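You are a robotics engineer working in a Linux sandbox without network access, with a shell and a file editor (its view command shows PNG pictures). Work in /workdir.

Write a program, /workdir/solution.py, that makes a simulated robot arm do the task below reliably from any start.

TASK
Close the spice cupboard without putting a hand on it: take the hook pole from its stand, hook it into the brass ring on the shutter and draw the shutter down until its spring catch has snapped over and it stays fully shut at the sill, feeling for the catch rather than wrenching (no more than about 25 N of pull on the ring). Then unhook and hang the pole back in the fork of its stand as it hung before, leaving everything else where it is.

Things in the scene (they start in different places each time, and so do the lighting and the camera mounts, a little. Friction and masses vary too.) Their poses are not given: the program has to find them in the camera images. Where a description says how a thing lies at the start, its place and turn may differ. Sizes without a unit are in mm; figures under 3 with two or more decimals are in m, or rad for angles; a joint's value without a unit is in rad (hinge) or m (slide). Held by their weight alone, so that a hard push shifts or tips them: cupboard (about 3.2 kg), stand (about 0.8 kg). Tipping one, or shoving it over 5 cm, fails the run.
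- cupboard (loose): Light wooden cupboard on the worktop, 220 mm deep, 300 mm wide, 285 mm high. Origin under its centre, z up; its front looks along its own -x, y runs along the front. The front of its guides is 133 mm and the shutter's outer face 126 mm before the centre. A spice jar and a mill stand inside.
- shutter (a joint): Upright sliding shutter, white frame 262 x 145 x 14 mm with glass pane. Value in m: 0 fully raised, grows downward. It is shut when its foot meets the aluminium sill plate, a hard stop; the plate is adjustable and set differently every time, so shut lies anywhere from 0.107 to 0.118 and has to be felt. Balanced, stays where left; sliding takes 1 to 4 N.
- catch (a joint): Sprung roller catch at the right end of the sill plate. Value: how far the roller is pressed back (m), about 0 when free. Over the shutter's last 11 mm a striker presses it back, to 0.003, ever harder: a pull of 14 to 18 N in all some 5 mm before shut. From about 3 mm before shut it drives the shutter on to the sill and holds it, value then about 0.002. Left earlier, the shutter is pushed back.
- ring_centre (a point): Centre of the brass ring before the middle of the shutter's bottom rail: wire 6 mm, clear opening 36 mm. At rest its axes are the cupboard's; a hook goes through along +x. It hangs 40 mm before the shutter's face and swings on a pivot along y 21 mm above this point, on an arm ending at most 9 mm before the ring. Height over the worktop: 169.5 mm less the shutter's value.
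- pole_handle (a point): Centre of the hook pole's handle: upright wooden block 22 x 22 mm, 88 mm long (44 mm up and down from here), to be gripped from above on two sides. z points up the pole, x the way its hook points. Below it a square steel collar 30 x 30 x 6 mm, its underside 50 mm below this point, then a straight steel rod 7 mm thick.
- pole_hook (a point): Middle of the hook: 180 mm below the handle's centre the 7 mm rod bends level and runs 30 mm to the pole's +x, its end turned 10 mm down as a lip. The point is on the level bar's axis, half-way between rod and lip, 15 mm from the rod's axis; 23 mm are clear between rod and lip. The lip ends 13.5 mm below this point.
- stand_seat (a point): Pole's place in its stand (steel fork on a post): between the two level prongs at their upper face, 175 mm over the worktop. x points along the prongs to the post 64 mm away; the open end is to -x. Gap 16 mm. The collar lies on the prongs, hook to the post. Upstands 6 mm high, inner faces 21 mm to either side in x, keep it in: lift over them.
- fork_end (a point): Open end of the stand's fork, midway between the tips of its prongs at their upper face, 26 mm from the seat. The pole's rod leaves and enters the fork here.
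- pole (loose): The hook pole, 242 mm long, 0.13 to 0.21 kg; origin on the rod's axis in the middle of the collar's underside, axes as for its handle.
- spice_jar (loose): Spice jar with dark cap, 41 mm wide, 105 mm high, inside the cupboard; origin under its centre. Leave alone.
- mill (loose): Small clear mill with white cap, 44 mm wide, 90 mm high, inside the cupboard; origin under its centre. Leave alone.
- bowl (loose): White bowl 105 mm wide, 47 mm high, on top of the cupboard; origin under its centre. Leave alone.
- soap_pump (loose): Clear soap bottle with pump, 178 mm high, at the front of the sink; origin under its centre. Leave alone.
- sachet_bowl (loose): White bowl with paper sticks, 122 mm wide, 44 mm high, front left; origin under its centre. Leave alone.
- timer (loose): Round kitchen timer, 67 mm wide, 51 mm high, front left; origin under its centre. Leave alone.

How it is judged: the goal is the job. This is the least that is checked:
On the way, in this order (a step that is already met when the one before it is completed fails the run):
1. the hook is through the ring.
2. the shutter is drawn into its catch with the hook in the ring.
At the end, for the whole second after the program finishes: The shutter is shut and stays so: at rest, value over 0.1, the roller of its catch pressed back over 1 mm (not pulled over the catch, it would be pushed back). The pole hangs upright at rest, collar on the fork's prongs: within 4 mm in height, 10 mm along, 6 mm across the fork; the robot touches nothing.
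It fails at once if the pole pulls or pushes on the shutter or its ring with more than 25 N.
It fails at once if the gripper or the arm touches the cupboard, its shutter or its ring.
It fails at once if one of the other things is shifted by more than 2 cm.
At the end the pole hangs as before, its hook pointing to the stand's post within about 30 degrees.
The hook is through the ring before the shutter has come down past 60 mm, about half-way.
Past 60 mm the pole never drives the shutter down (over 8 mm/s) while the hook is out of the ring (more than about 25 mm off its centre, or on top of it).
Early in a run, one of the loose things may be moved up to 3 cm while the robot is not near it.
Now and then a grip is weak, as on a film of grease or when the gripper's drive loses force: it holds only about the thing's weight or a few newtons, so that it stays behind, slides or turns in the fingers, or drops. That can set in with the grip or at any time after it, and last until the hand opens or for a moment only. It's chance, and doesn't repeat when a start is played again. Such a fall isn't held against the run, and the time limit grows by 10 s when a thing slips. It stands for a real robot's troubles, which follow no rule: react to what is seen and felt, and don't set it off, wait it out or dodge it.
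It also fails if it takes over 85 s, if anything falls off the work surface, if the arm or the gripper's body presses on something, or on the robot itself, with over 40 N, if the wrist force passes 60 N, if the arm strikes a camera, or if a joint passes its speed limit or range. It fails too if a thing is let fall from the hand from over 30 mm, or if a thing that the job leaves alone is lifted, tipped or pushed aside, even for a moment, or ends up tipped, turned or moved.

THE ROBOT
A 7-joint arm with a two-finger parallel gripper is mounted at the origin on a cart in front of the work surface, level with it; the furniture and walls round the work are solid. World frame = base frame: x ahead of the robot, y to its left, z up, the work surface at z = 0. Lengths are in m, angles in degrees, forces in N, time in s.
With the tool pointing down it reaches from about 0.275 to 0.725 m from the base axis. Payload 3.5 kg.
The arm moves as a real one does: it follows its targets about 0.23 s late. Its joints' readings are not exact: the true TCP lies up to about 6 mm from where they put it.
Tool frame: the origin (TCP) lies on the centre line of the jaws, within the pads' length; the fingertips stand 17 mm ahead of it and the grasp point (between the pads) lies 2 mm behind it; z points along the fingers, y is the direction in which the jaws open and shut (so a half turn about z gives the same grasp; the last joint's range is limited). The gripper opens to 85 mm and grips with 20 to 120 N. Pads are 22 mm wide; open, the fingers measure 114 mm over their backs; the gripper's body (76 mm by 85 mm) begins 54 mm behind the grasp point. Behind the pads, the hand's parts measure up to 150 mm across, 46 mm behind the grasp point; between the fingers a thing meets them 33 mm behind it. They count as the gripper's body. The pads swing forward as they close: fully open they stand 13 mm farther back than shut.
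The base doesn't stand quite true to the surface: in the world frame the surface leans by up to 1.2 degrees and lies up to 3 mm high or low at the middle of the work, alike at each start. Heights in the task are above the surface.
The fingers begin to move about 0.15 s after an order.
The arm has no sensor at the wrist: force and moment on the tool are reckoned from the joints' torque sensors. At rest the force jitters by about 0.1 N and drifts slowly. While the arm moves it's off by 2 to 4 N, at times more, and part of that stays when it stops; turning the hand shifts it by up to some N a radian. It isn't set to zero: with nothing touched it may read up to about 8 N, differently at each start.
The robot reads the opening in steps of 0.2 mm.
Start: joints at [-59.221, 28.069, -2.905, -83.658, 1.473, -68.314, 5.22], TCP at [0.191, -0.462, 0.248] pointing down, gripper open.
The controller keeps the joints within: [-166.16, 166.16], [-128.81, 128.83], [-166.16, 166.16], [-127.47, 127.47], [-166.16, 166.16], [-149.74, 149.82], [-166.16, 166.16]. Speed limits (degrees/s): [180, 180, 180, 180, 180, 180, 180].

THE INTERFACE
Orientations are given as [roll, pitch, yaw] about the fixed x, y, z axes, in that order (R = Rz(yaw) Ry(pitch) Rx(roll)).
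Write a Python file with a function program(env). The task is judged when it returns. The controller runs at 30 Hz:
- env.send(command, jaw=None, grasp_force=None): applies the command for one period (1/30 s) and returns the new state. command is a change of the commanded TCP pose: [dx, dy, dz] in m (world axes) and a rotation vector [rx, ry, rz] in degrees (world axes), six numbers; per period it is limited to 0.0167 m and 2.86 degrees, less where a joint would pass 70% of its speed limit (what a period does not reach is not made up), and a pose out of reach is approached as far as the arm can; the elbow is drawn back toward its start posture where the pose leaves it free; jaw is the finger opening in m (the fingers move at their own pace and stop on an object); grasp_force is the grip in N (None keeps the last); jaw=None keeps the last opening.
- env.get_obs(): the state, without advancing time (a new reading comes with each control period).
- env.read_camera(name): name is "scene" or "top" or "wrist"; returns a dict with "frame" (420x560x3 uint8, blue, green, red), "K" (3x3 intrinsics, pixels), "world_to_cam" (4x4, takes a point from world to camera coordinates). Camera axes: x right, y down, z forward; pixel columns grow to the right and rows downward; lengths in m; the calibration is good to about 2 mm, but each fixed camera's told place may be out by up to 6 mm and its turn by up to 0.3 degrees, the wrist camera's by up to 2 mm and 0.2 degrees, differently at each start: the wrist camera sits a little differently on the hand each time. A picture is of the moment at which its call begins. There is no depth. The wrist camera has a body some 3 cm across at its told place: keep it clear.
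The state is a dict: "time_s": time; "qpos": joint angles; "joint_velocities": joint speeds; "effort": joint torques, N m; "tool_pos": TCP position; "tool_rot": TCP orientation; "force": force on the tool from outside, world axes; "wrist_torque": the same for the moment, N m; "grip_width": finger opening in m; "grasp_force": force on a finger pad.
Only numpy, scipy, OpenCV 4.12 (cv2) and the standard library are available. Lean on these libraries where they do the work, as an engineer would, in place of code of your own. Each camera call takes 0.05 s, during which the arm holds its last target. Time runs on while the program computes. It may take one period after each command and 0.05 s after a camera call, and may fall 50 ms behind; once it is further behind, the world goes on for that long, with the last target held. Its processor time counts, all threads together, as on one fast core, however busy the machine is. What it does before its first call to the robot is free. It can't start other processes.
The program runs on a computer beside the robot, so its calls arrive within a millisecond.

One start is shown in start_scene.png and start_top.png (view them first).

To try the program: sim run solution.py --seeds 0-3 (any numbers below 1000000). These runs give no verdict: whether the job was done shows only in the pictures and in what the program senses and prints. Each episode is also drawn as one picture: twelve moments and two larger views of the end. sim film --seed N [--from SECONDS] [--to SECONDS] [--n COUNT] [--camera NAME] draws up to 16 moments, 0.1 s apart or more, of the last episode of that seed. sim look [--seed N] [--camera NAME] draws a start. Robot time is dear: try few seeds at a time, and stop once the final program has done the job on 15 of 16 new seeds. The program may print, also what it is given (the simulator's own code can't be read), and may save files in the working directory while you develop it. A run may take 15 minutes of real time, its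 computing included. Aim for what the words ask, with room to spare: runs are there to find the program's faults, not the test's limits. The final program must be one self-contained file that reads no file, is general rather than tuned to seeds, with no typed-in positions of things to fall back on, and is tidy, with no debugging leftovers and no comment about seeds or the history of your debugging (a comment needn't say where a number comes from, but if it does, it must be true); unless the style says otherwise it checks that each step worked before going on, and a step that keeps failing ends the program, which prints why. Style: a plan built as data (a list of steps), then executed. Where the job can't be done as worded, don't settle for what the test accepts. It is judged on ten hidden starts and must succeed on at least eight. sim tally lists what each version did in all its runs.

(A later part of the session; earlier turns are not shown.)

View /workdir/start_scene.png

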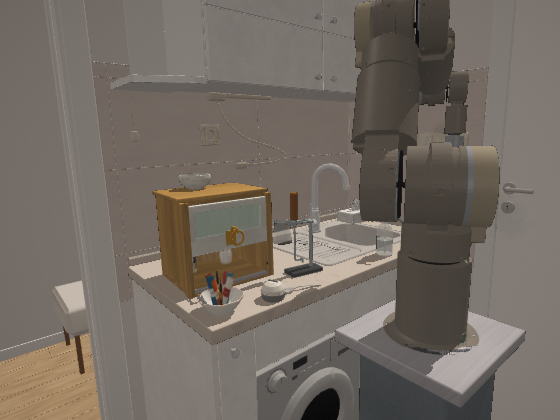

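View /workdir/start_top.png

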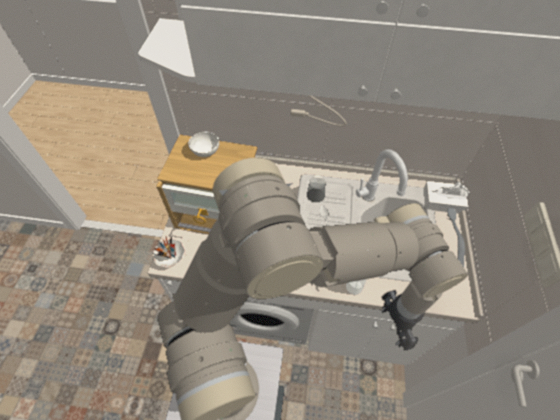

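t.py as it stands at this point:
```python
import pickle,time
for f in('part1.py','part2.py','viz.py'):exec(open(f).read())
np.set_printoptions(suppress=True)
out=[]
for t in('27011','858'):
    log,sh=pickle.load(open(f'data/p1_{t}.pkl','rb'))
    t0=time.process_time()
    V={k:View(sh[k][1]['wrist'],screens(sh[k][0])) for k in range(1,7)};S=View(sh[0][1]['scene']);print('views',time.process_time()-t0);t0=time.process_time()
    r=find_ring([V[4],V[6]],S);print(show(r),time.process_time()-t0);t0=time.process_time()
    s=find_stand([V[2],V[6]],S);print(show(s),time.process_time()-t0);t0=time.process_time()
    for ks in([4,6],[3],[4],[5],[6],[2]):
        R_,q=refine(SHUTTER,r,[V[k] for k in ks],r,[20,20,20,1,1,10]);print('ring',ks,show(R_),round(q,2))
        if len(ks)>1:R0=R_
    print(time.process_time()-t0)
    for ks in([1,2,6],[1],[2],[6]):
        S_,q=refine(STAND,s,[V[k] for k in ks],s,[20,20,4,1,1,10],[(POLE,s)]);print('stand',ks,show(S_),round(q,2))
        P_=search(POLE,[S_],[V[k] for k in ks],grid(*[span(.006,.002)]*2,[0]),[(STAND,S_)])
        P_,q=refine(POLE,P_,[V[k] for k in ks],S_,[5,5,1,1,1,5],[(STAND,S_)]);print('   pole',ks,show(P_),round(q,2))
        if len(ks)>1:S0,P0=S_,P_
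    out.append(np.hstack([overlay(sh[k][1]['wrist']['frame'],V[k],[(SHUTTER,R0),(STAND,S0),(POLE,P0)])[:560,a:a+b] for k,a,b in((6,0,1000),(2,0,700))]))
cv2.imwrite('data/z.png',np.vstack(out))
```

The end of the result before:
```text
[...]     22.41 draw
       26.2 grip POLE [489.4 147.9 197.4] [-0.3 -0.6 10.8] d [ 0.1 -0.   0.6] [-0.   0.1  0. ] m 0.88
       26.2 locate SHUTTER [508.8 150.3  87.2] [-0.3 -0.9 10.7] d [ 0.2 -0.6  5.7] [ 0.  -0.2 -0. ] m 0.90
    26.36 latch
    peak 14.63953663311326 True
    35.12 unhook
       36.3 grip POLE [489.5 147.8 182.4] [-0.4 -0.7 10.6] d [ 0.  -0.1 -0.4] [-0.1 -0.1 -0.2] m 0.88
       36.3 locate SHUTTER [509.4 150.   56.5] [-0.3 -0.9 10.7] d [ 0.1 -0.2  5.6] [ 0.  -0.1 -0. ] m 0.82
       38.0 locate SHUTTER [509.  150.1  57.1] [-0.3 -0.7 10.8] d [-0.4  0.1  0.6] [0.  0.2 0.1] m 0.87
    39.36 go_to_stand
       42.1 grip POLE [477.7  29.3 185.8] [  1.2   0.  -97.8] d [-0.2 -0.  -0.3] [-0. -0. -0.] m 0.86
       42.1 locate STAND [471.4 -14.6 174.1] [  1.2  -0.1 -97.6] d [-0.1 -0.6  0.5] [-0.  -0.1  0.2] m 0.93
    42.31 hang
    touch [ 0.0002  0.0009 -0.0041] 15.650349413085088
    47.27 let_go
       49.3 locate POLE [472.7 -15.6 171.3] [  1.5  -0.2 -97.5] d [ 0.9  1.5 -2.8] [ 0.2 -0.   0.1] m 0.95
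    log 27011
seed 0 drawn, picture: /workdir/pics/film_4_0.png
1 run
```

View /workdir/pics/film_4_0.png

```bash
cd /workdir; cat > an.py <<'E'
import pickle,sys
for f in('part1.py','viz.py'):exec(open(f).read())
np.set_printoptions(suppress=True,precision=2,linewidth=200)
obs,shots,fits=pickle.load(open(f'data/r_{sys.argv[1]}.pkl','rb'))
if sys.argv[2]=='f':
    a,b,k=map(float,sys.argv[3:6]);z=np.cumsum([o['cmd'][2] for o in obs]);z0=None
    for i,o in enumerate(obs):
        if a<=o['time_s']<=b and i%k==0:
            if z0 is None:z0=o['tool_pos'][2]-z[i]
            print('%.2f'%o['time_s'],o['tool_pos']*1e3,'cmd %.2f'%((z[i]+z0)*1e3),o['force'],o['wrist_torque'],'%.1f %.1f'%(o['grasp_force'],o['grip_width']*1e3))
else:
    ims=[]
    for k in map(int,sys.argv[3:]):
        n,o,c=shots[k];V=View(c,screens(o) if n=='wrist' else ())
        im=overlay(c['frame'],V,[(globals()[m],T) for i,m,T,_ in fits if i==k],2)[:720,200:920].copy()
        cv2.putText(im,'%d t=%.1f'%(k,o['time_s']),(5,20),0,.7,(0,0,255),2);ims.append(im)
    while len(ims)%2:ims.append(ims[0]*0)
    cv2.imwrite('data/z.png',np.vstack([np.hstack(ims[i:i+2]) for i in range(0,len(ims),2)]))
E
python3 an.py 27011 f 22.4 32.5 5; python3 an.py 27011 f 32.5 35.6 1;echo; python3 an.py 27011 f 45 47.4 2; python3 an.py 27011 i 4 7 9 11
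```

View /workdir/data/z.png

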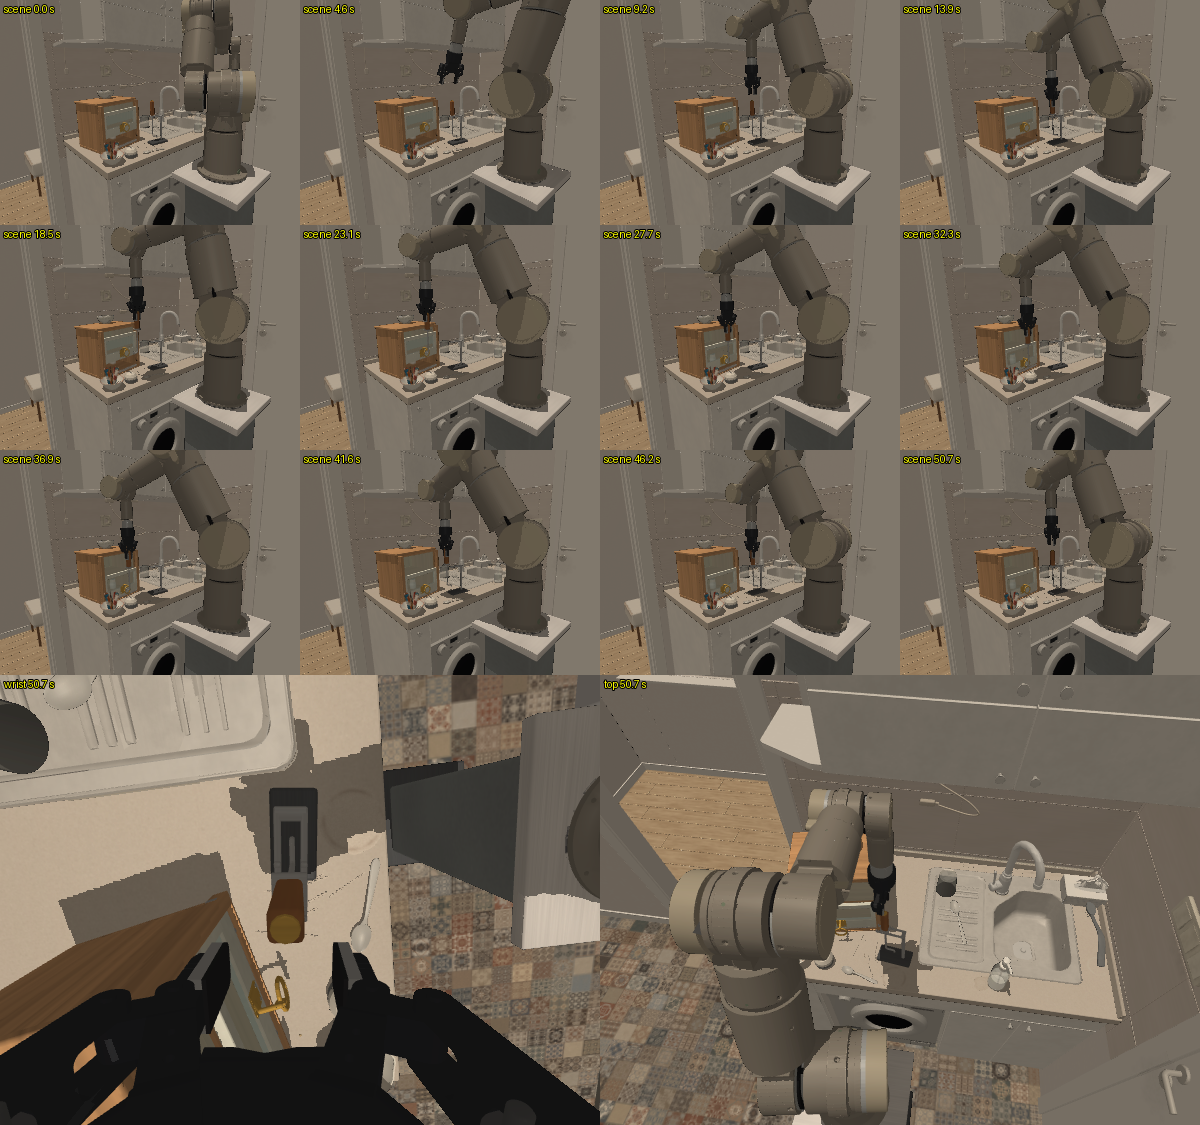

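```text
22.54 [487.59 148.87 333.42] cmd 333.42 [-6.82 -0.01 -8.7 ] [-0.29  1.22  0.32] 78.1 21.1
22.71 [487.57 148.97 332.96] cmd 329.99 [-6.76 -0.43 -9.01] [-0.38  1.21  0.29] 78.1 21.1
22.88 [487.96 149.37 330.12] cmd 326.56 [-6.7   0.89 -7.84] [-0.11  1.19  0.31] 78.1 21.1
23.04 [487.61 149.42 326.36] cmd 323.82 [-6.62 -1.55 -7.04] [-0.49  1.19  0.3 ] 78.1 21.1
23.21 [487.44 149.53 323.47] cmd 323.82 [-7.13 -0.81 -7.46] [-0.37  1.27  0.34] 78.1 21.1
23.38 [487.53 149.59 322.77] cmd 323.82 [-7.21 -0.69 -7.43] [-0.36  1.29  0.31] 78.1 21.1
23.54 [487.48 149.56 322.53] cmd 322.99 [-7.09 -0.67 -7.25] [-0.35  1.26  0.33] 78.1 21.1
23.71 [487.73 149.64 321.87] cmd 318.82 [-7.46 -1.46 -7.08] [-0.48  1.33  0.33] 78.1 21.1
23.88 [487.56 149.51 318.41] cmd 314.64 [-7.08 -1.3  -7.48] [-0.47  1.25  0.32] 78.1 21.1
24.04 [487.63 149.44 314.46] cmd 310.47 [-6.39 -0.88 -8.83] [-0.46  1.13  0.29] 78.1 21.1
24.21 [487.71 149.37 310.38] cmd 306.30 [-5.93 -1.24 -8.2 ] [-0.48  1.07  0.27] 78.1 21.1
24.38 [487.95 149.24 306.47] cmd 302.13 [-5.62 -2.22 -5.41] [-0.61  0.98  0.25] 78.2 21.1
24.54 [487.95 149.19 302.18] cmd 297.96 [-7.26 -0.8  -5.79] [-0.39  1.25  0.32] 78.2 21.1
24.71 [488.   149.14 297.95] cmd 293.79 [-7.93 -0.26 -5.38] [-0.28  1.36  0.36] 78.2 21.1
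24.88 [488.06 149.08 293.76] cmd 289.62 [-8.28 -0.31 -5.7 ] [-0.3   1.43  0.38] 78.2 21.1
25.04 [488.13 149.02 289.58] cmd 285.45 [-7.32 -1.31 -6.11] [-0.46  1.26  0.34] 78.2 21.1
25.21 [488.2  148.93 285.41] cmd 281.27 [-7.57 -0.45 -6.7 ] [-0.39  1.31  0.35] 78.2 21.1
25.38 [488.27 148.86 281.24] cmd 277.10 [-6.76 -0.95 -6.08] [-0.42  1.19  0.32] 78.2 21.1
25.54 [488.35 148.78 277.06] cmd 272.93 [-7.38 -0.84 -4.98] [-0.35  1.29  0.34] 78.2 21.1
25.71 [488.43 148.7  272.89] cmd 268.76 [-7.07 -0.98 -4.39] [-0.33  1.2   0.3 ] 78.2 21.1
25.88 [488.45 148.61 268.83] cmd 267.93 [-7.5  -0.75 -4.68] [-0.32  1.3   0.35] 78.2 21.1
26.04 [488.45 148.56 267.03] cmd 267.93 [-6.89 -0.85 -3.77] [-0.28  1.18  0.31] 78.2 21.1
26.39 [488.55 148.56 266.61] cmd 267.79 [-7.09 -1.21 -4.23] [-0.37  1.22  0.32] 78.2 21.1
26.56 [488.6  148.58 266.5 ] cmd 267.13 [-7.2  -1.28 -4.29] [-0.43  1.26  0.33] 78.2 21.1
26.73 [488.5  148.54 265.87] cmd 266.46 [-7.32 -1.61 -4.71] [-0.46  1.27  0.33] 78.2 21.1
26.89 [488.53 148.54 265.25] cmd 265.79 [-7.35 -1.92 -4.8 ] [-0.52  1.28  0.33] 78.2 21.1
27.06 [488.55 148.54 264.61] cmd 265.13 [-7.06 -1.72 -5.16] [-0.5   1.22  0.31] 78.2 21.1
27.23 [488.56 148.54 263.94] cmd 264.46 [-6.96 -1.34 -5.17] [-0.45  1.19  0.3 ] 78.2 21.1
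27.39 [488.58 148.53 263.28] cmd 263.79 [-6.45 -1.41 -5.57] [-0.48  1.1   0.29] 78.2 21.1
27.56 [488.59 148.53 262.62] cmd 263.13 [-6.59 -1.31 -5.08] [-0.42  1.14  0.3 ] 78.2 21.1
27.73 [488.6  148.53 261.95] cmd 262.46 [-6.89 -1.28 -5.37] [-0.46  1.2   0.3 ] 78.2 21.1
27.89 [488.61 148.52 261.29] cmd 261.79 [-7.22 -1.03 -5.29] [-0.41  1.25  0.33] 78.2 21.1
28.06 [488.62 148.52 260.62] cmd 261.13 [-7.29 -1.26 -5.25] [-0.46  1.28  0.32] 78.2 21.1
28.23 [488.63 148.51 259.95] cmd 260.46 [-7.52 -1.29 -5.47] [-0.47  1.29  0.34] 78.2 21.1
28.39 [488.65 148.51 259.29] cmd 259.79 [-7.04 -1.14 -5.31] [-0.45  1.2   0.33] 78.2 21.1
28.56 [488.66 148.51 258.62] cmd 259.13 [-6.8  -1.46 -5.35] [-0.51  1.16  0.3 ] 78.3 21.1
28.73 [488.67 148.51 257.95] cmd 258.46 [-6.31 -0.85 -5.42] [-0.42  1.08  0.28] 78.3 21.1
28.89 [488.68 148.51 257.29] cmd 257.79 [-6.68 -0.77 -5.39] [-0.41  1.16  0.32] 78.4 21.1
29.06 [488.69 148.51 256.62] cmd 257.13 [-6.78 -0.81 -5.43] [-0.45  1.15  0.3 ] 78.4 21.1
29.23 [488.7  148.51 255.95] cmd 256.46 [-6.94 -1.32 -5.52] [-0.51  1.18  0.31] 78.4 21.1
29.39 [488.71 148.51 255.29] cmd 255.79 [-6.84 -1.29 -5.78] [-0.54  1.17  0.3 ] 78.4 21.1
29.56 [488.72 148.51 254.62] cmd 255.13 [-7.02 -1.21 -5.72] [-0.51  1.2   0.32] 78.4 21.1
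29.73 [488.73 148.5  253.95] cmd 254.46 [-6.5  -1.22 -6.1 ] [-0.57  1.12  0.29] 78.4 21.1
29.89 [488.74 148.5  253.29] cmd 253.79 [-6.93 -0.65 -5.96] [-0.46  1.19  0.31] 78.4 21.1
30.06 [488.75 148.5  252.62] cmd 253.13 [-6.64 -1.12 -5.76] [-0.54  1.14  0.3 ] 78.4 21.1
30.23 [488.76 148.5  251.96] cmd 252.46 [-6.59 -0.72 -5.59] [-0.46  1.12  0.29] 78.4 21.1
30.39 [488.77 148.5  251.29] cmd 251.79 [-6.22 -0.9  -5.88] [-0.49  1.06  0.29] 78.4 21.1
30.56 [488.78 148.5  250.62] cmd 251.13 [-6.11 -1.29 -5.57] [-0.57  1.02  0.27] 78.4 21.1
30.73 [488.79 148.5  249.96] cmd 250.46 [-6.05 -0.98 -5.27] [-0.49  1.05  0.25] 78.4 21.1
30.89 [488.81 148.49 249.29] cmd 249.80 [-6.24 -1.32 -4.53] [-0.54  1.06  0.27] 78.4 21.1
31.06 [488.81 148.49 248.62] cmd 249.13 [-6.16 -1.51 -4.83] [-0.6   1.04  0.27] 78.4 21.1
31.23 [488.83 148.49 247.96] cmd 248.46 [-5.86 -1.57 -4.95] [-0.6   0.99  0.27] 78.4 21.1
31.39 [488.91 148.5  247.37] cmd 247.80 [-5.79 -1.41 -4.  ] [-0.57  0.96  0.26] 78.5 21.1
31.56 [489.07 148.52 246.91] cmd 247.13 [-6.26 -1.38 -1.95] [-0.56  1.03  0.29] 78.6 21.1
31.73 [489.18 148.53 246.39] cmd 246.46 [-6.4  -1.39  0.77] [-0.52  1.01  0.27] 78.8 21.1
31.89 [489.35 148.55 245.93] cmd 245.80 [-6.3  -1.39  2.65] [-0.51  1.    0.26] 79.0 21.1
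32.06 [489.4  148.55 245.32] cmd 245.13 [-6.39 -1.12  3.28] [-0.45  0.99  0.26] 79.1 21.1
32.23 [489.46 148.56 244.72] cmd 244.46 [-6.67 -1.19  3.83] [-0.46  1.04  0.27] 79.2 21.1
32.39 [489.52 148.55 244.13] cmd 243.80 [-6.71 -0.84  4.47] [-0.41  1.06  0.29] 79.2 21.1
32.52 [489.57 148.56 243.65] cmd 243.65 [-6.93 -1.15  4.44] [-0.48  1.1   0.29] 79.3 21.1
32.56 [489.58 148.56 243.53] cmd 243.51 [-6.87 -1.27  4.56] [-0.51  1.09  0.29] 79.3 21.1
32.59 [489.59 148.56 243.41] cmd 243.38 [-6.86 -1.54  4.71] [-0.52  1.07  0.26] 79.3 21.1
32.62 [489.6  148.56 243.29] cmd 243.25 [-7.04 -1.63  4.9 ] [-0.55  1.1   0.28] 79.4 21.1
32.66 [489.61 148.56 243.17] cmd 243.11 [-6.83 -1.8   5.08] [-0.57  1.08  0.28] 79.4 21.1
32.69 [489.62 148.56 243.05] cmd 242.98 [-7.16 -1.56  5.41] [-0.53  1.11  0.29] 79.4 21.1
32.73 [489.63 148.56 242.93] cmd 242.85 [-7.01 -1.4   5.62] [-0.49  1.09  0.27] 79.4 21.1
32.76 [489.65 148.56 242.81] cmd 242.71 [-7.21 -1.51  6.01] [-0.5   1.13  0.29] 79.4 21.1
32.79 [489.66 148.56 242.69] cmd 242.58 [-7.45 -1.62  6.03] [-0.5   1.17  0.31] 79.4 21.1
32.83 [489.67 148.57 242.57] cmd 242.45 [-7.53 -1.5   6.16] [-0.49  1.19  0.31] 79.5 21.1
32.86 [489.68 148.57 242.45] cmd 242.31 [-7.82 -1.35  6.23] [-0.46  1.24  0.31] 79.5 21.1
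32.89 [489.69 148.56 242.33] cmd 242.18 [-7.93 -1.39  6.47] [-0.47  1.27  0.32] 79.5 21.1
32.92 [489.7  148.57 242.21] cmd 242.05 [-8.04 -1.56  6.56] [-0.48  1.27  0.33] 79.5 21.1
32.96 [489.72 148.57 242.09] cmd 241.91 [-7.92 -1.58  6.57] [-0.49  1.26  0.32] 79.5 21.1
32.99 [489.72 148.57 241.97] cmd 241.78 [-7.99 -1.46  6.9 ] [-0.47  1.28  0.32] 79.5 21.1
33.02 [489.73 148.56 241.84] cmd 241.65 [-7.98 -1.26  6.77] [-0.45  1.29  0.33] 79.5 21.1
33.06 [489.73 148.56 241.7 ] cmd 241.51 [-8.11 -1.36  6.86] [-0.45  1.28  0.33] 79.5 21.1
33.09 [489.73 148.56 241.56] cmd 241.38 [-7.79 -1.25  6.76] [-0.43  1.24  0.32] 79.5 21.1
33.12 [489.73 148.56 241.41] cmd 241.25 [-7.97 -1.13  6.49] [-0.43  1.25  0.33] 79.5 21.1
33.16 [489.72 148.56 241.25] cmd 241.11 [-7.59 -1.08  6.05] [-0.43  1.2   0.31] 79.5 21.1
33.19 [489.69 148.56 241.08] cmd 240.98 [-7.45 -1.28  5.87] [-0.45  1.17  0.32] 79.5 21.1
33.23 [489.66 148.55 240.9 ] cmd 240.85 [-7.45 -1.42  5.13] [-0.49  1.17  0.3 ] 79.6 21.1
33.26 [489.61 148.54 240.69] cmd 240.71 [-7.4  -1.44  4.39] [-0.5   1.16  0.3 ] 79.6 21.1
33.29 [489.56 148.54 240.48] cmd 240.58 [-7.25 -1.24  3.71] [-0.47  1.14  0.3 ] 79.6 21.1
33.33 [489.5  148.53 240.25] cmd 240.45 [-6.67 -1.16  2.73] [-0.47  1.05  0.28] 79.5 21.1
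33.36 [489.41 148.52 240.  ] cmd 240.31 [-6.34 -1.21  1.55] [-0.47  1.    0.27] 79.3 21.1
33.39 [489.3  148.51 239.71] cmd 240.18 [-6.64 -1.03  0.25] [-0.47  1.07  0.29] 79.0 21.1
33.42 [489.14 148.49 239.37] cmd 240.05 [-6.22 -1.42 -1.96] [-0.55  1.01  0.29] 78.7 21.1
33.46 [488.92 148.48 238.96] cmd 239.91 [-6.18 -1.26 -5.11] [-0.5   1.06  0.28] 78.5 21.1
33.49 [488.6  148.6  238.47] cmd 239.78 [-6.92 -0.65 -6.82] [-0.31  1.24  0.3 ] 78.2 21.1
33.52 [488.41 148.71 238.08] cmd 239.65 [-7.03 -0.11 -7.14] [-0.24  1.24  0.32] 78.2 21.1
33.56 [488.38 148.73 237.91] cmd 239.51 [-6.89 -0.44 -7.18] [-0.29  1.23  0.32] 78.2 21.1
33.59 [488.45 148.71 237.85] cmd 239.38 [-6.9  -0.45 -7.12] [-0.32  1.23  0.32] 78.2 21.1
33.62 [488.56 148.73 237.81] cmd 239.25 [-6.9  -0.35 -7.22] [-0.3   1.22  0.33] 78.2 21.1
33.66 [488.65 148.8  237.76] cmd 239.11 [-6.91 -0.53 -7.39] [-0.32  1.22  0.32] 78.2 21.1
33.69 [488.72 148.83 237.73] cmd 238.98 [-6.9  -0.32 -7.33] [-0.31  1.21  0.3 ] 78.2 21.1
33.73 [488.78 148.76 237.69] cmd 238.85 [-6.99 -0.21 -7.13] [-0.27  1.23  0.32] 78.2 21.1
33.76 [488.83 148.64 237.64] cmd 238.71 [-7.02 -0.16 -7.38] [-0.26  1.23  0.32] 78.2 21.1
33.79 [488.86 148.56 237.55] cmd 238.58 [-6.95 -0.37 -7.19] [-0.29  1.23  0.32] 78.2 21.1
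33.83 [488.87 148.53 237.44] cmd 238.45 [-6.87 -0.35 -7.13] [-0.28  1.22  0.32] 78.2 21.1
33.86 [488.88 148.53 237.32] cmd 238.31 [-7.09 -0.41 -7.02] [-0.28  1.25  0.31] 78.2 21.1
33.89 [488.9  148.53 237.19] cmd 238.18 [-7.18 -0.64 -6.75] [-0.31  1.28  0.34] 78.2 21.1
33.92 [488.92 148.5  237.07] cmd 238.05 [-7.18 -0.66 -6.74] [-0.33  1.27  0.34] 78.2 21.1
33.96 [488.94 148.48 236.95] cmd 237.91 [-7.16 -0.79 -6.96] [-0.34  1.28  0.33] 78.2 21.1
33.99 [488.96 148.46 236.82] cmd 237.78 [-7.09 -0.88 -7.28] [-0.36  1.27  0.32] 78.2 21.1
34.02 [488.98 148.44 236.7 ] cmd 237.65 [-7.3  -0.82 -6.98] [-0.36  1.29  0.33] 78.2 21.1
34.06 [489.   148.41 236.59] cmd 237.51 [-7.02 -0.78 -6.59] [-0.37  1.25  0.33] 78.2 21.1
34.09 [489.04 148.42 236.51] cmd 237.38 [-7.04 -0.69 -6.15] [-0.35  1.25  0.32] 78.2 21.1
34.12 [489.09 148.45 236.45] cmd 237.25 [-7.21 -0.84 -5.48] [-0.4   1.25  0.33] 78.2 21.1
34.16 [489.14 148.47 236.39] cmd 237.11 [-7.14 -0.83 -4.77] [-0.39  1.22  0.31] 78.2 21.1
34.19 [489.21 148.48 236.33] cmd 236.98 [-7.23 -0.77 -4.23] [-0.37  1.23  0.33] 78.3 21.1
34.23 [489.28 148.48 236.28] cmd 236.85 [-7.39 -0.86 -3.61] [-0.37  1.26  0.32] 78.5 21.1
34.26 [489.35 148.49 236.23] cmd 236.71 [-7.3  -0.83 -2.54] [-0.36  1.22  0.33] 78.6 21.1
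34.29 [489.41 148.5  236.17] cmd 236.58 [-7.32 -0.68 -1.73] [-0.32  1.22  0.32] 78.7 21.1
34.33 [489.47 148.49 236.12] cmd 236.45 [-7.39 -0.72 -0.83] [-0.35  1.21  0.33] 78.9 21.1
34.36 [489.53 148.49 236.06] cmd 236.31 [-7.   -0.87  0.25] [-0.36  1.18  0.31] 79.1 21.1
34.39 [489.6  148.49 236.01] cmd 236.18 [-7.2  -0.82  1.26] [-0.36  1.17  0.3 ] 79.2 21.1
34.42 [489.66 148.48 235.96] cmd 236.05 [-7.29 -1.04  2.56] [-0.36  1.17  0.32] 79.4 21.1
34.46 [489.74 148.49 235.92] cmd 235.91 [-7.55 -0.89  3.44] [-0.34  1.23  0.32] 79.6 21.1
34.49 [489.81 148.49 235.88] cmd 235.78 [-7.54 -0.76  4.29] [-0.3   1.23  0.32] 79.7 21.1
34.52 [489.89 148.5  235.85] cmd 235.65 [-7.7  -0.77  5.29] [-0.28  1.24  0.32] 79.8 21.1
34.56 [489.96 148.5  235.83] cmd 235.51 [-7.94 -0.7   6.02] [-0.28  1.28  0.33] 79.9 21.1
34.59 [490.03 148.5  235.8 ] cmd 235.38 [-7.93 -0.63  6.78] [-0.24  1.29  0.32] 80.0 21.1
34.62 [490.1  148.5  235.76] cmd 235.25 [-7.95 -0.63  7.62] [-0.25  1.29  0.34] 80.0 21.1
34.66 [490.17 148.49 235.73] cmd 235.25 [-8.09 -0.37  8.77] [-0.19  1.3   0.32] 80.2 21.1
34.69 [490.24 148.49 235.7 ] cmd 235.25 [-8.31 -0.32  9.86] [-0.15  1.34  0.34] 80.3 21.1
34.73 [490.3  148.49 235.68] cmd 235.25 [-8.33 -0.29 10.4 ] [-0.18  1.36  0.32] 80.4 21.1
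34.76 [490.36 148.49 235.65] cmd 235.25 [-8.36 -0.41 11.11] [-0.19  1.37  0.34] 80.5 21.1
34.79 [490.4  148.49 235.63] cmd 235.25 [-8.46 -0.41 11.6 ] [-0.18  1.38  0.33] 80.6 21.1
34.83 [490.44 148.5  235.62] cmd 235.25 [-8.54 -0.49 12.01] [-0.18  1.41  0.33] 80.6 21.1
34.86 [490.46 148.5  235.61] cmd 235.25 [-8.54 -0.45 12.24] [-0.19  1.43  0.32] 80.6 21.1
34.89 [490.48 148.5  235.6 ] cmd 235.25 [-8.57 -0.4  12.38] [-0.18  1.41  0.32] 80.7 21.1
34.92 [490.5 148.5 235.6] cmd 235.25 [-8.43 -0.53 12.5 ] [-0.18  1.4   0.34] 80.7 21.1
34.96 [490.51 148.5  235.6 ] cmd 235.25 [-8.5  -0.5  12.54] [-0.17  1.42  0.33] 80.7 21.1
34.99 [490.52 148.5  235.59] cmd 235.25 [-8.53 -0.36 12.59] [-0.17  1.43  0.31] 80.7 21.1
35.02 [490.53 148.5  235.59] cmd 235.25 [-8.56 -0.34 12.66] [-0.17  1.43  0.33] 80.7 21.1
35.06 [490.53 148.5  235.59] cmd 235.25 [-8.59 -0.38 12.71] [-0.16  1.42  0.32] 80.7 21.1
35.09 [490.54 148.5  235.59] cmd 235.25 [-8.52 -0.41 12.69] [-0.17  1.4   0.33] 80.7 21.1
35.12 [490.54 148.5  235.59] cmd 235.25 [-8.58 -0.37 12.64] [-0.16  1.42  0.34] 80.7 21.1
35.16 [490.54 148.5  235.59] cmd 235.25 [-8.57 -0.41 12.7 ] [-0.15  1.41  0.34] 80.7 21.1
35.19 [490.55 148.5  235.59] cmd 235.59 [-8.59 -0.35 12.7 ] [-0.17  1.44  0.32] 80.7 21.1
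35.23 [490.55 148.5  235.59] cmd 236.60 [-8.58 -0.37 12.75] [-0.15  1.45  0.34] 80.7 21.1
35.26 [490.55 148.5  235.59] cmd 237.96 [-8.63 -0.41 12.76] [-0.15  1.43  0.33] 80.7 21.1
35.29 [490.54 148.5  235.59] cmd 239.32 [-8.67 -0.33 12.7 ] [-0.15  1.43  0.32] 80.7 21.1
35.33 [490.54 148.5  235.59] cmd 240.67 [-8.66 -0.37 12.76] [-0.15  1.43  0.35] 80.7 21.1
35.36 [490.53 148.49 235.59] cmd 242.03 [-8.39 -0.34 12.53] [-0.16  1.39  0.34] 80.7 21.1
35.39 [490.25 148.41 235.58] cmd 243.39 [-7.71 -0.17 11.9 ] [-0.08  1.24  0.32] 80.7 21.1
35.42 [489.69 148.27 235.6 ] cmd 244.75 [-7.75 -0.59  9.86] [-0.06  1.19  0.32] 80.4 21.1
35.46 [489.18 148.19 235.73] cmd 246.10 [-7.22 -0.    4.97] [-0.01  1.09  0.34] 79.9 21.1
35.49 [488.66 148.08 236.  ] cmd 247.46 [-6.46 -0.49 -1.44] [-0.15  1.05  0.32] 79.4 21.1
35.52 [488.1  147.86 236.41] cmd 248.82 [-6.44 -1.44 -6.43] [-0.43  1.11  0.29] 78.3 21.1
35.56 [487.56 147.58 237.02] cmd 250.17 [-6.86 -1.7  -8.36] [-0.52  1.19  0.29] 78.1 21.1
35.59 [487.25 147.44 238.04] cmd 251.53 [-7.2  -2.11 -8.54] [-0.6   1.26  0.3 ] 78.2 21.1

45.01 [470.02 -14.93 249.32] cmd 249.32 [ 5.32  2.03 -8.32] [ 0.51 -0.6   0.18] 78.2 21.1
45.08 [470.02 -14.92 249.  ] cmd 248.98 [ 5.46  1.77 -8.5 ] [ 0.48 -0.59  0.18] 78.2 21.1
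45.14 [470.03 -14.91 248.67] cmd 248.65 [ 5.31  1.6  -8.59] [ 0.44 -0.58  0.18] 78.2 21.1
45.21 [470.04 -14.9  248.35] cmd 248.32 [ 5.44  1.59 -8.53] [ 0.45 -0.59  0.19] 78.2 21.1
45.27 [470.05 -14.89 248.02] cmd 247.98 [ 5.32  1.49 -8.77] [ 0.44 -0.57  0.19] 78.2 21.1
45.34 [470.06 -14.88 247.69] cmd 247.65 [ 5.14  1.85 -8.67] [ 0.48 -0.54  0.21] 78.2 21.1
45.41 [470.07 -14.87 247.36] cmd 247.32 [ 5.04  1.52 -8.24] [ 0.4  -0.52  0.18] 78.2 21.1
45.48 [470.07 -14.86 247.03] cmd 246.98 [ 4.99  1.4  -8.57] [ 0.4  -0.53  0.16] 78.2 21.1
45.54 [470.08 -14.85 246.7 ] cmd 246.65 [ 5.31  1.4  -8.64] [ 0.41 -0.57  0.17] 78.2 21.1
45.61 [470.09 -14.85 246.37] cmd 246.32 [ 4.97  1.39 -8.48] [ 0.4  -0.54  0.16] 78.2 21.1
45.67 [470.1  -14.84 246.03] cmd 245.98 [ 5.03  1.49 -8.28] [ 0.43 -0.55  0.17] 78.2 21.1
45.74 [470.11 -14.83 245.7 ] cmd 245.65 [ 5.18  1.68 -7.97] [ 0.44 -0.58  0.19] 78.2 21.1
45.81 [470.12 -14.82 245.37] cmd 245.32 [ 5.02  1.72 -8.02] [ 0.43 -0.54  0.19] 78.2 21.1
45.88 [470.12 -14.81 245.03] cmd 244.98 [ 5.13  2.04 -7.92] [ 0.5  -0.58  0.2 ] 78.2 21.1
45.94 [470.13 -14.8  244.7 ] cmd 244.65 [ 5.36  2.18 -8.21] [ 0.54 -0.6   0.21] 78.2 21.1
46.01 [470.14 -14.79 244.37] cmd 244.32 [ 5.13  2.33 -8.19] [ 0.55 -0.55  0.21] 78.2 21.1
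46.08 [470.15 -14.78 244.03] cmd 243.99 [ 5.32  2.05 -7.88] [ 0.49 -0.6   0.2 ] 78.2 21.1
46.14 [470.15 -14.77 243.7 ] cmd 243.65 [ 5.23  2.01 -7.69] [ 0.48 -0.6   0.19] 78.2 21.1
46.21 [470.16 -14.76 243.37] cmd 243.32 [ 5.25  1.83 -7.81] [ 0.46 -0.59  0.2 ] 78.2 21.1
46.27 [470.17 -14.75 243.04] cmd 242.99 [ 5.27  1.99 -7.77] [ 0.5  -0.6   0.19] 78.2 21.1
46.34 [470.18 -14.75 242.7 ] cmd 242.65 [ 5.18  2.01 -7.84] [ 0.48 -0.61  0.19] 78.2 21.1
46.41 [470.19 -14.74 242.37] cmd 242.32 [ 4.88  1.83 -7.97] [ 0.46 -0.52  0.17] 78.2 21.1
46.48 [470.2  -14.73 242.04] cmd 241.99 [ 4.83  1.62 -8.27] [ 0.44 -0.52  0.18] 78.2 21.1
46.54 [470.2  -14.72 241.7 ] cmd 241.65 [ 4.91  1.56 -8.07] [ 0.39 -0.55  0.16] 78.2 21.1
46.61 [470.21 -14.71 241.37] cmd 241.32 [ 5.29  1.68 -7.91] [ 0.43 -0.6   0.2 ] 78.2 21.1
46.67 [470.22 -14.7  241.04] cmd 240.99 [ 5.28  1.57 -7.91] [ 0.4  -0.62  0.17] 78.2 21.1
46.74 [470.23 -14.69 240.7 ] cmd 240.65 [ 5.28  1.37 -7.98] [ 0.39 -0.62  0.18] 78.2 21.1
46.81 [470.23 -14.68 240.37] cmd 240.32 [ 5.72  1.66 -7.56] [ 0.43 -0.7   0.17] 78.2 21.1
46.88 [470.4  -14.74 240.26] cmd 239.99 [ 5.84  1.86 -5.08] [ 0.5  -0.69  0.21] 78.4 21.1
46.94 [470.57 -14.8  240.22] cmd 239.82 [ 4.85  2.16 -0.77] [ 0.54 -0.53  0.22] 78.7 21.1
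47.01 [470.7  -14.86 240.2 ] cmd 239.82 [3.98 2.61 3.24] [ 0.65 -0.35  0.2 ] 79.2 21.1
47.08 [470.81 -14.9  240.19] cmd 239.82 [3.72 2.96 5.29] [ 0.73 -0.26  0.21] 79.6 21.1
47.14 [470.88 -14.93 240.18] cmd 239.82 [3.64 3.2  6.44] [ 0.77 -0.25  0.23] 79.8 21.1
47.21 [470.92 -14.95 240.18] cmd 239.82 [3.33 3.26 7.07] [ 0.78 -0.19  0.23] 79.9 21.1
47.27 [470.95 -14.95 240.18] cmd 239.82 [3.34 3.4  7.49] [ 0.8  -0.17  0.22] 80.0 21.1
47.34 [470.96 -14.96 240.18] cmd 239.82 [3.26 3.27 7.71] [ 0.79 -0.15  0.22] 80.0 21.1
```

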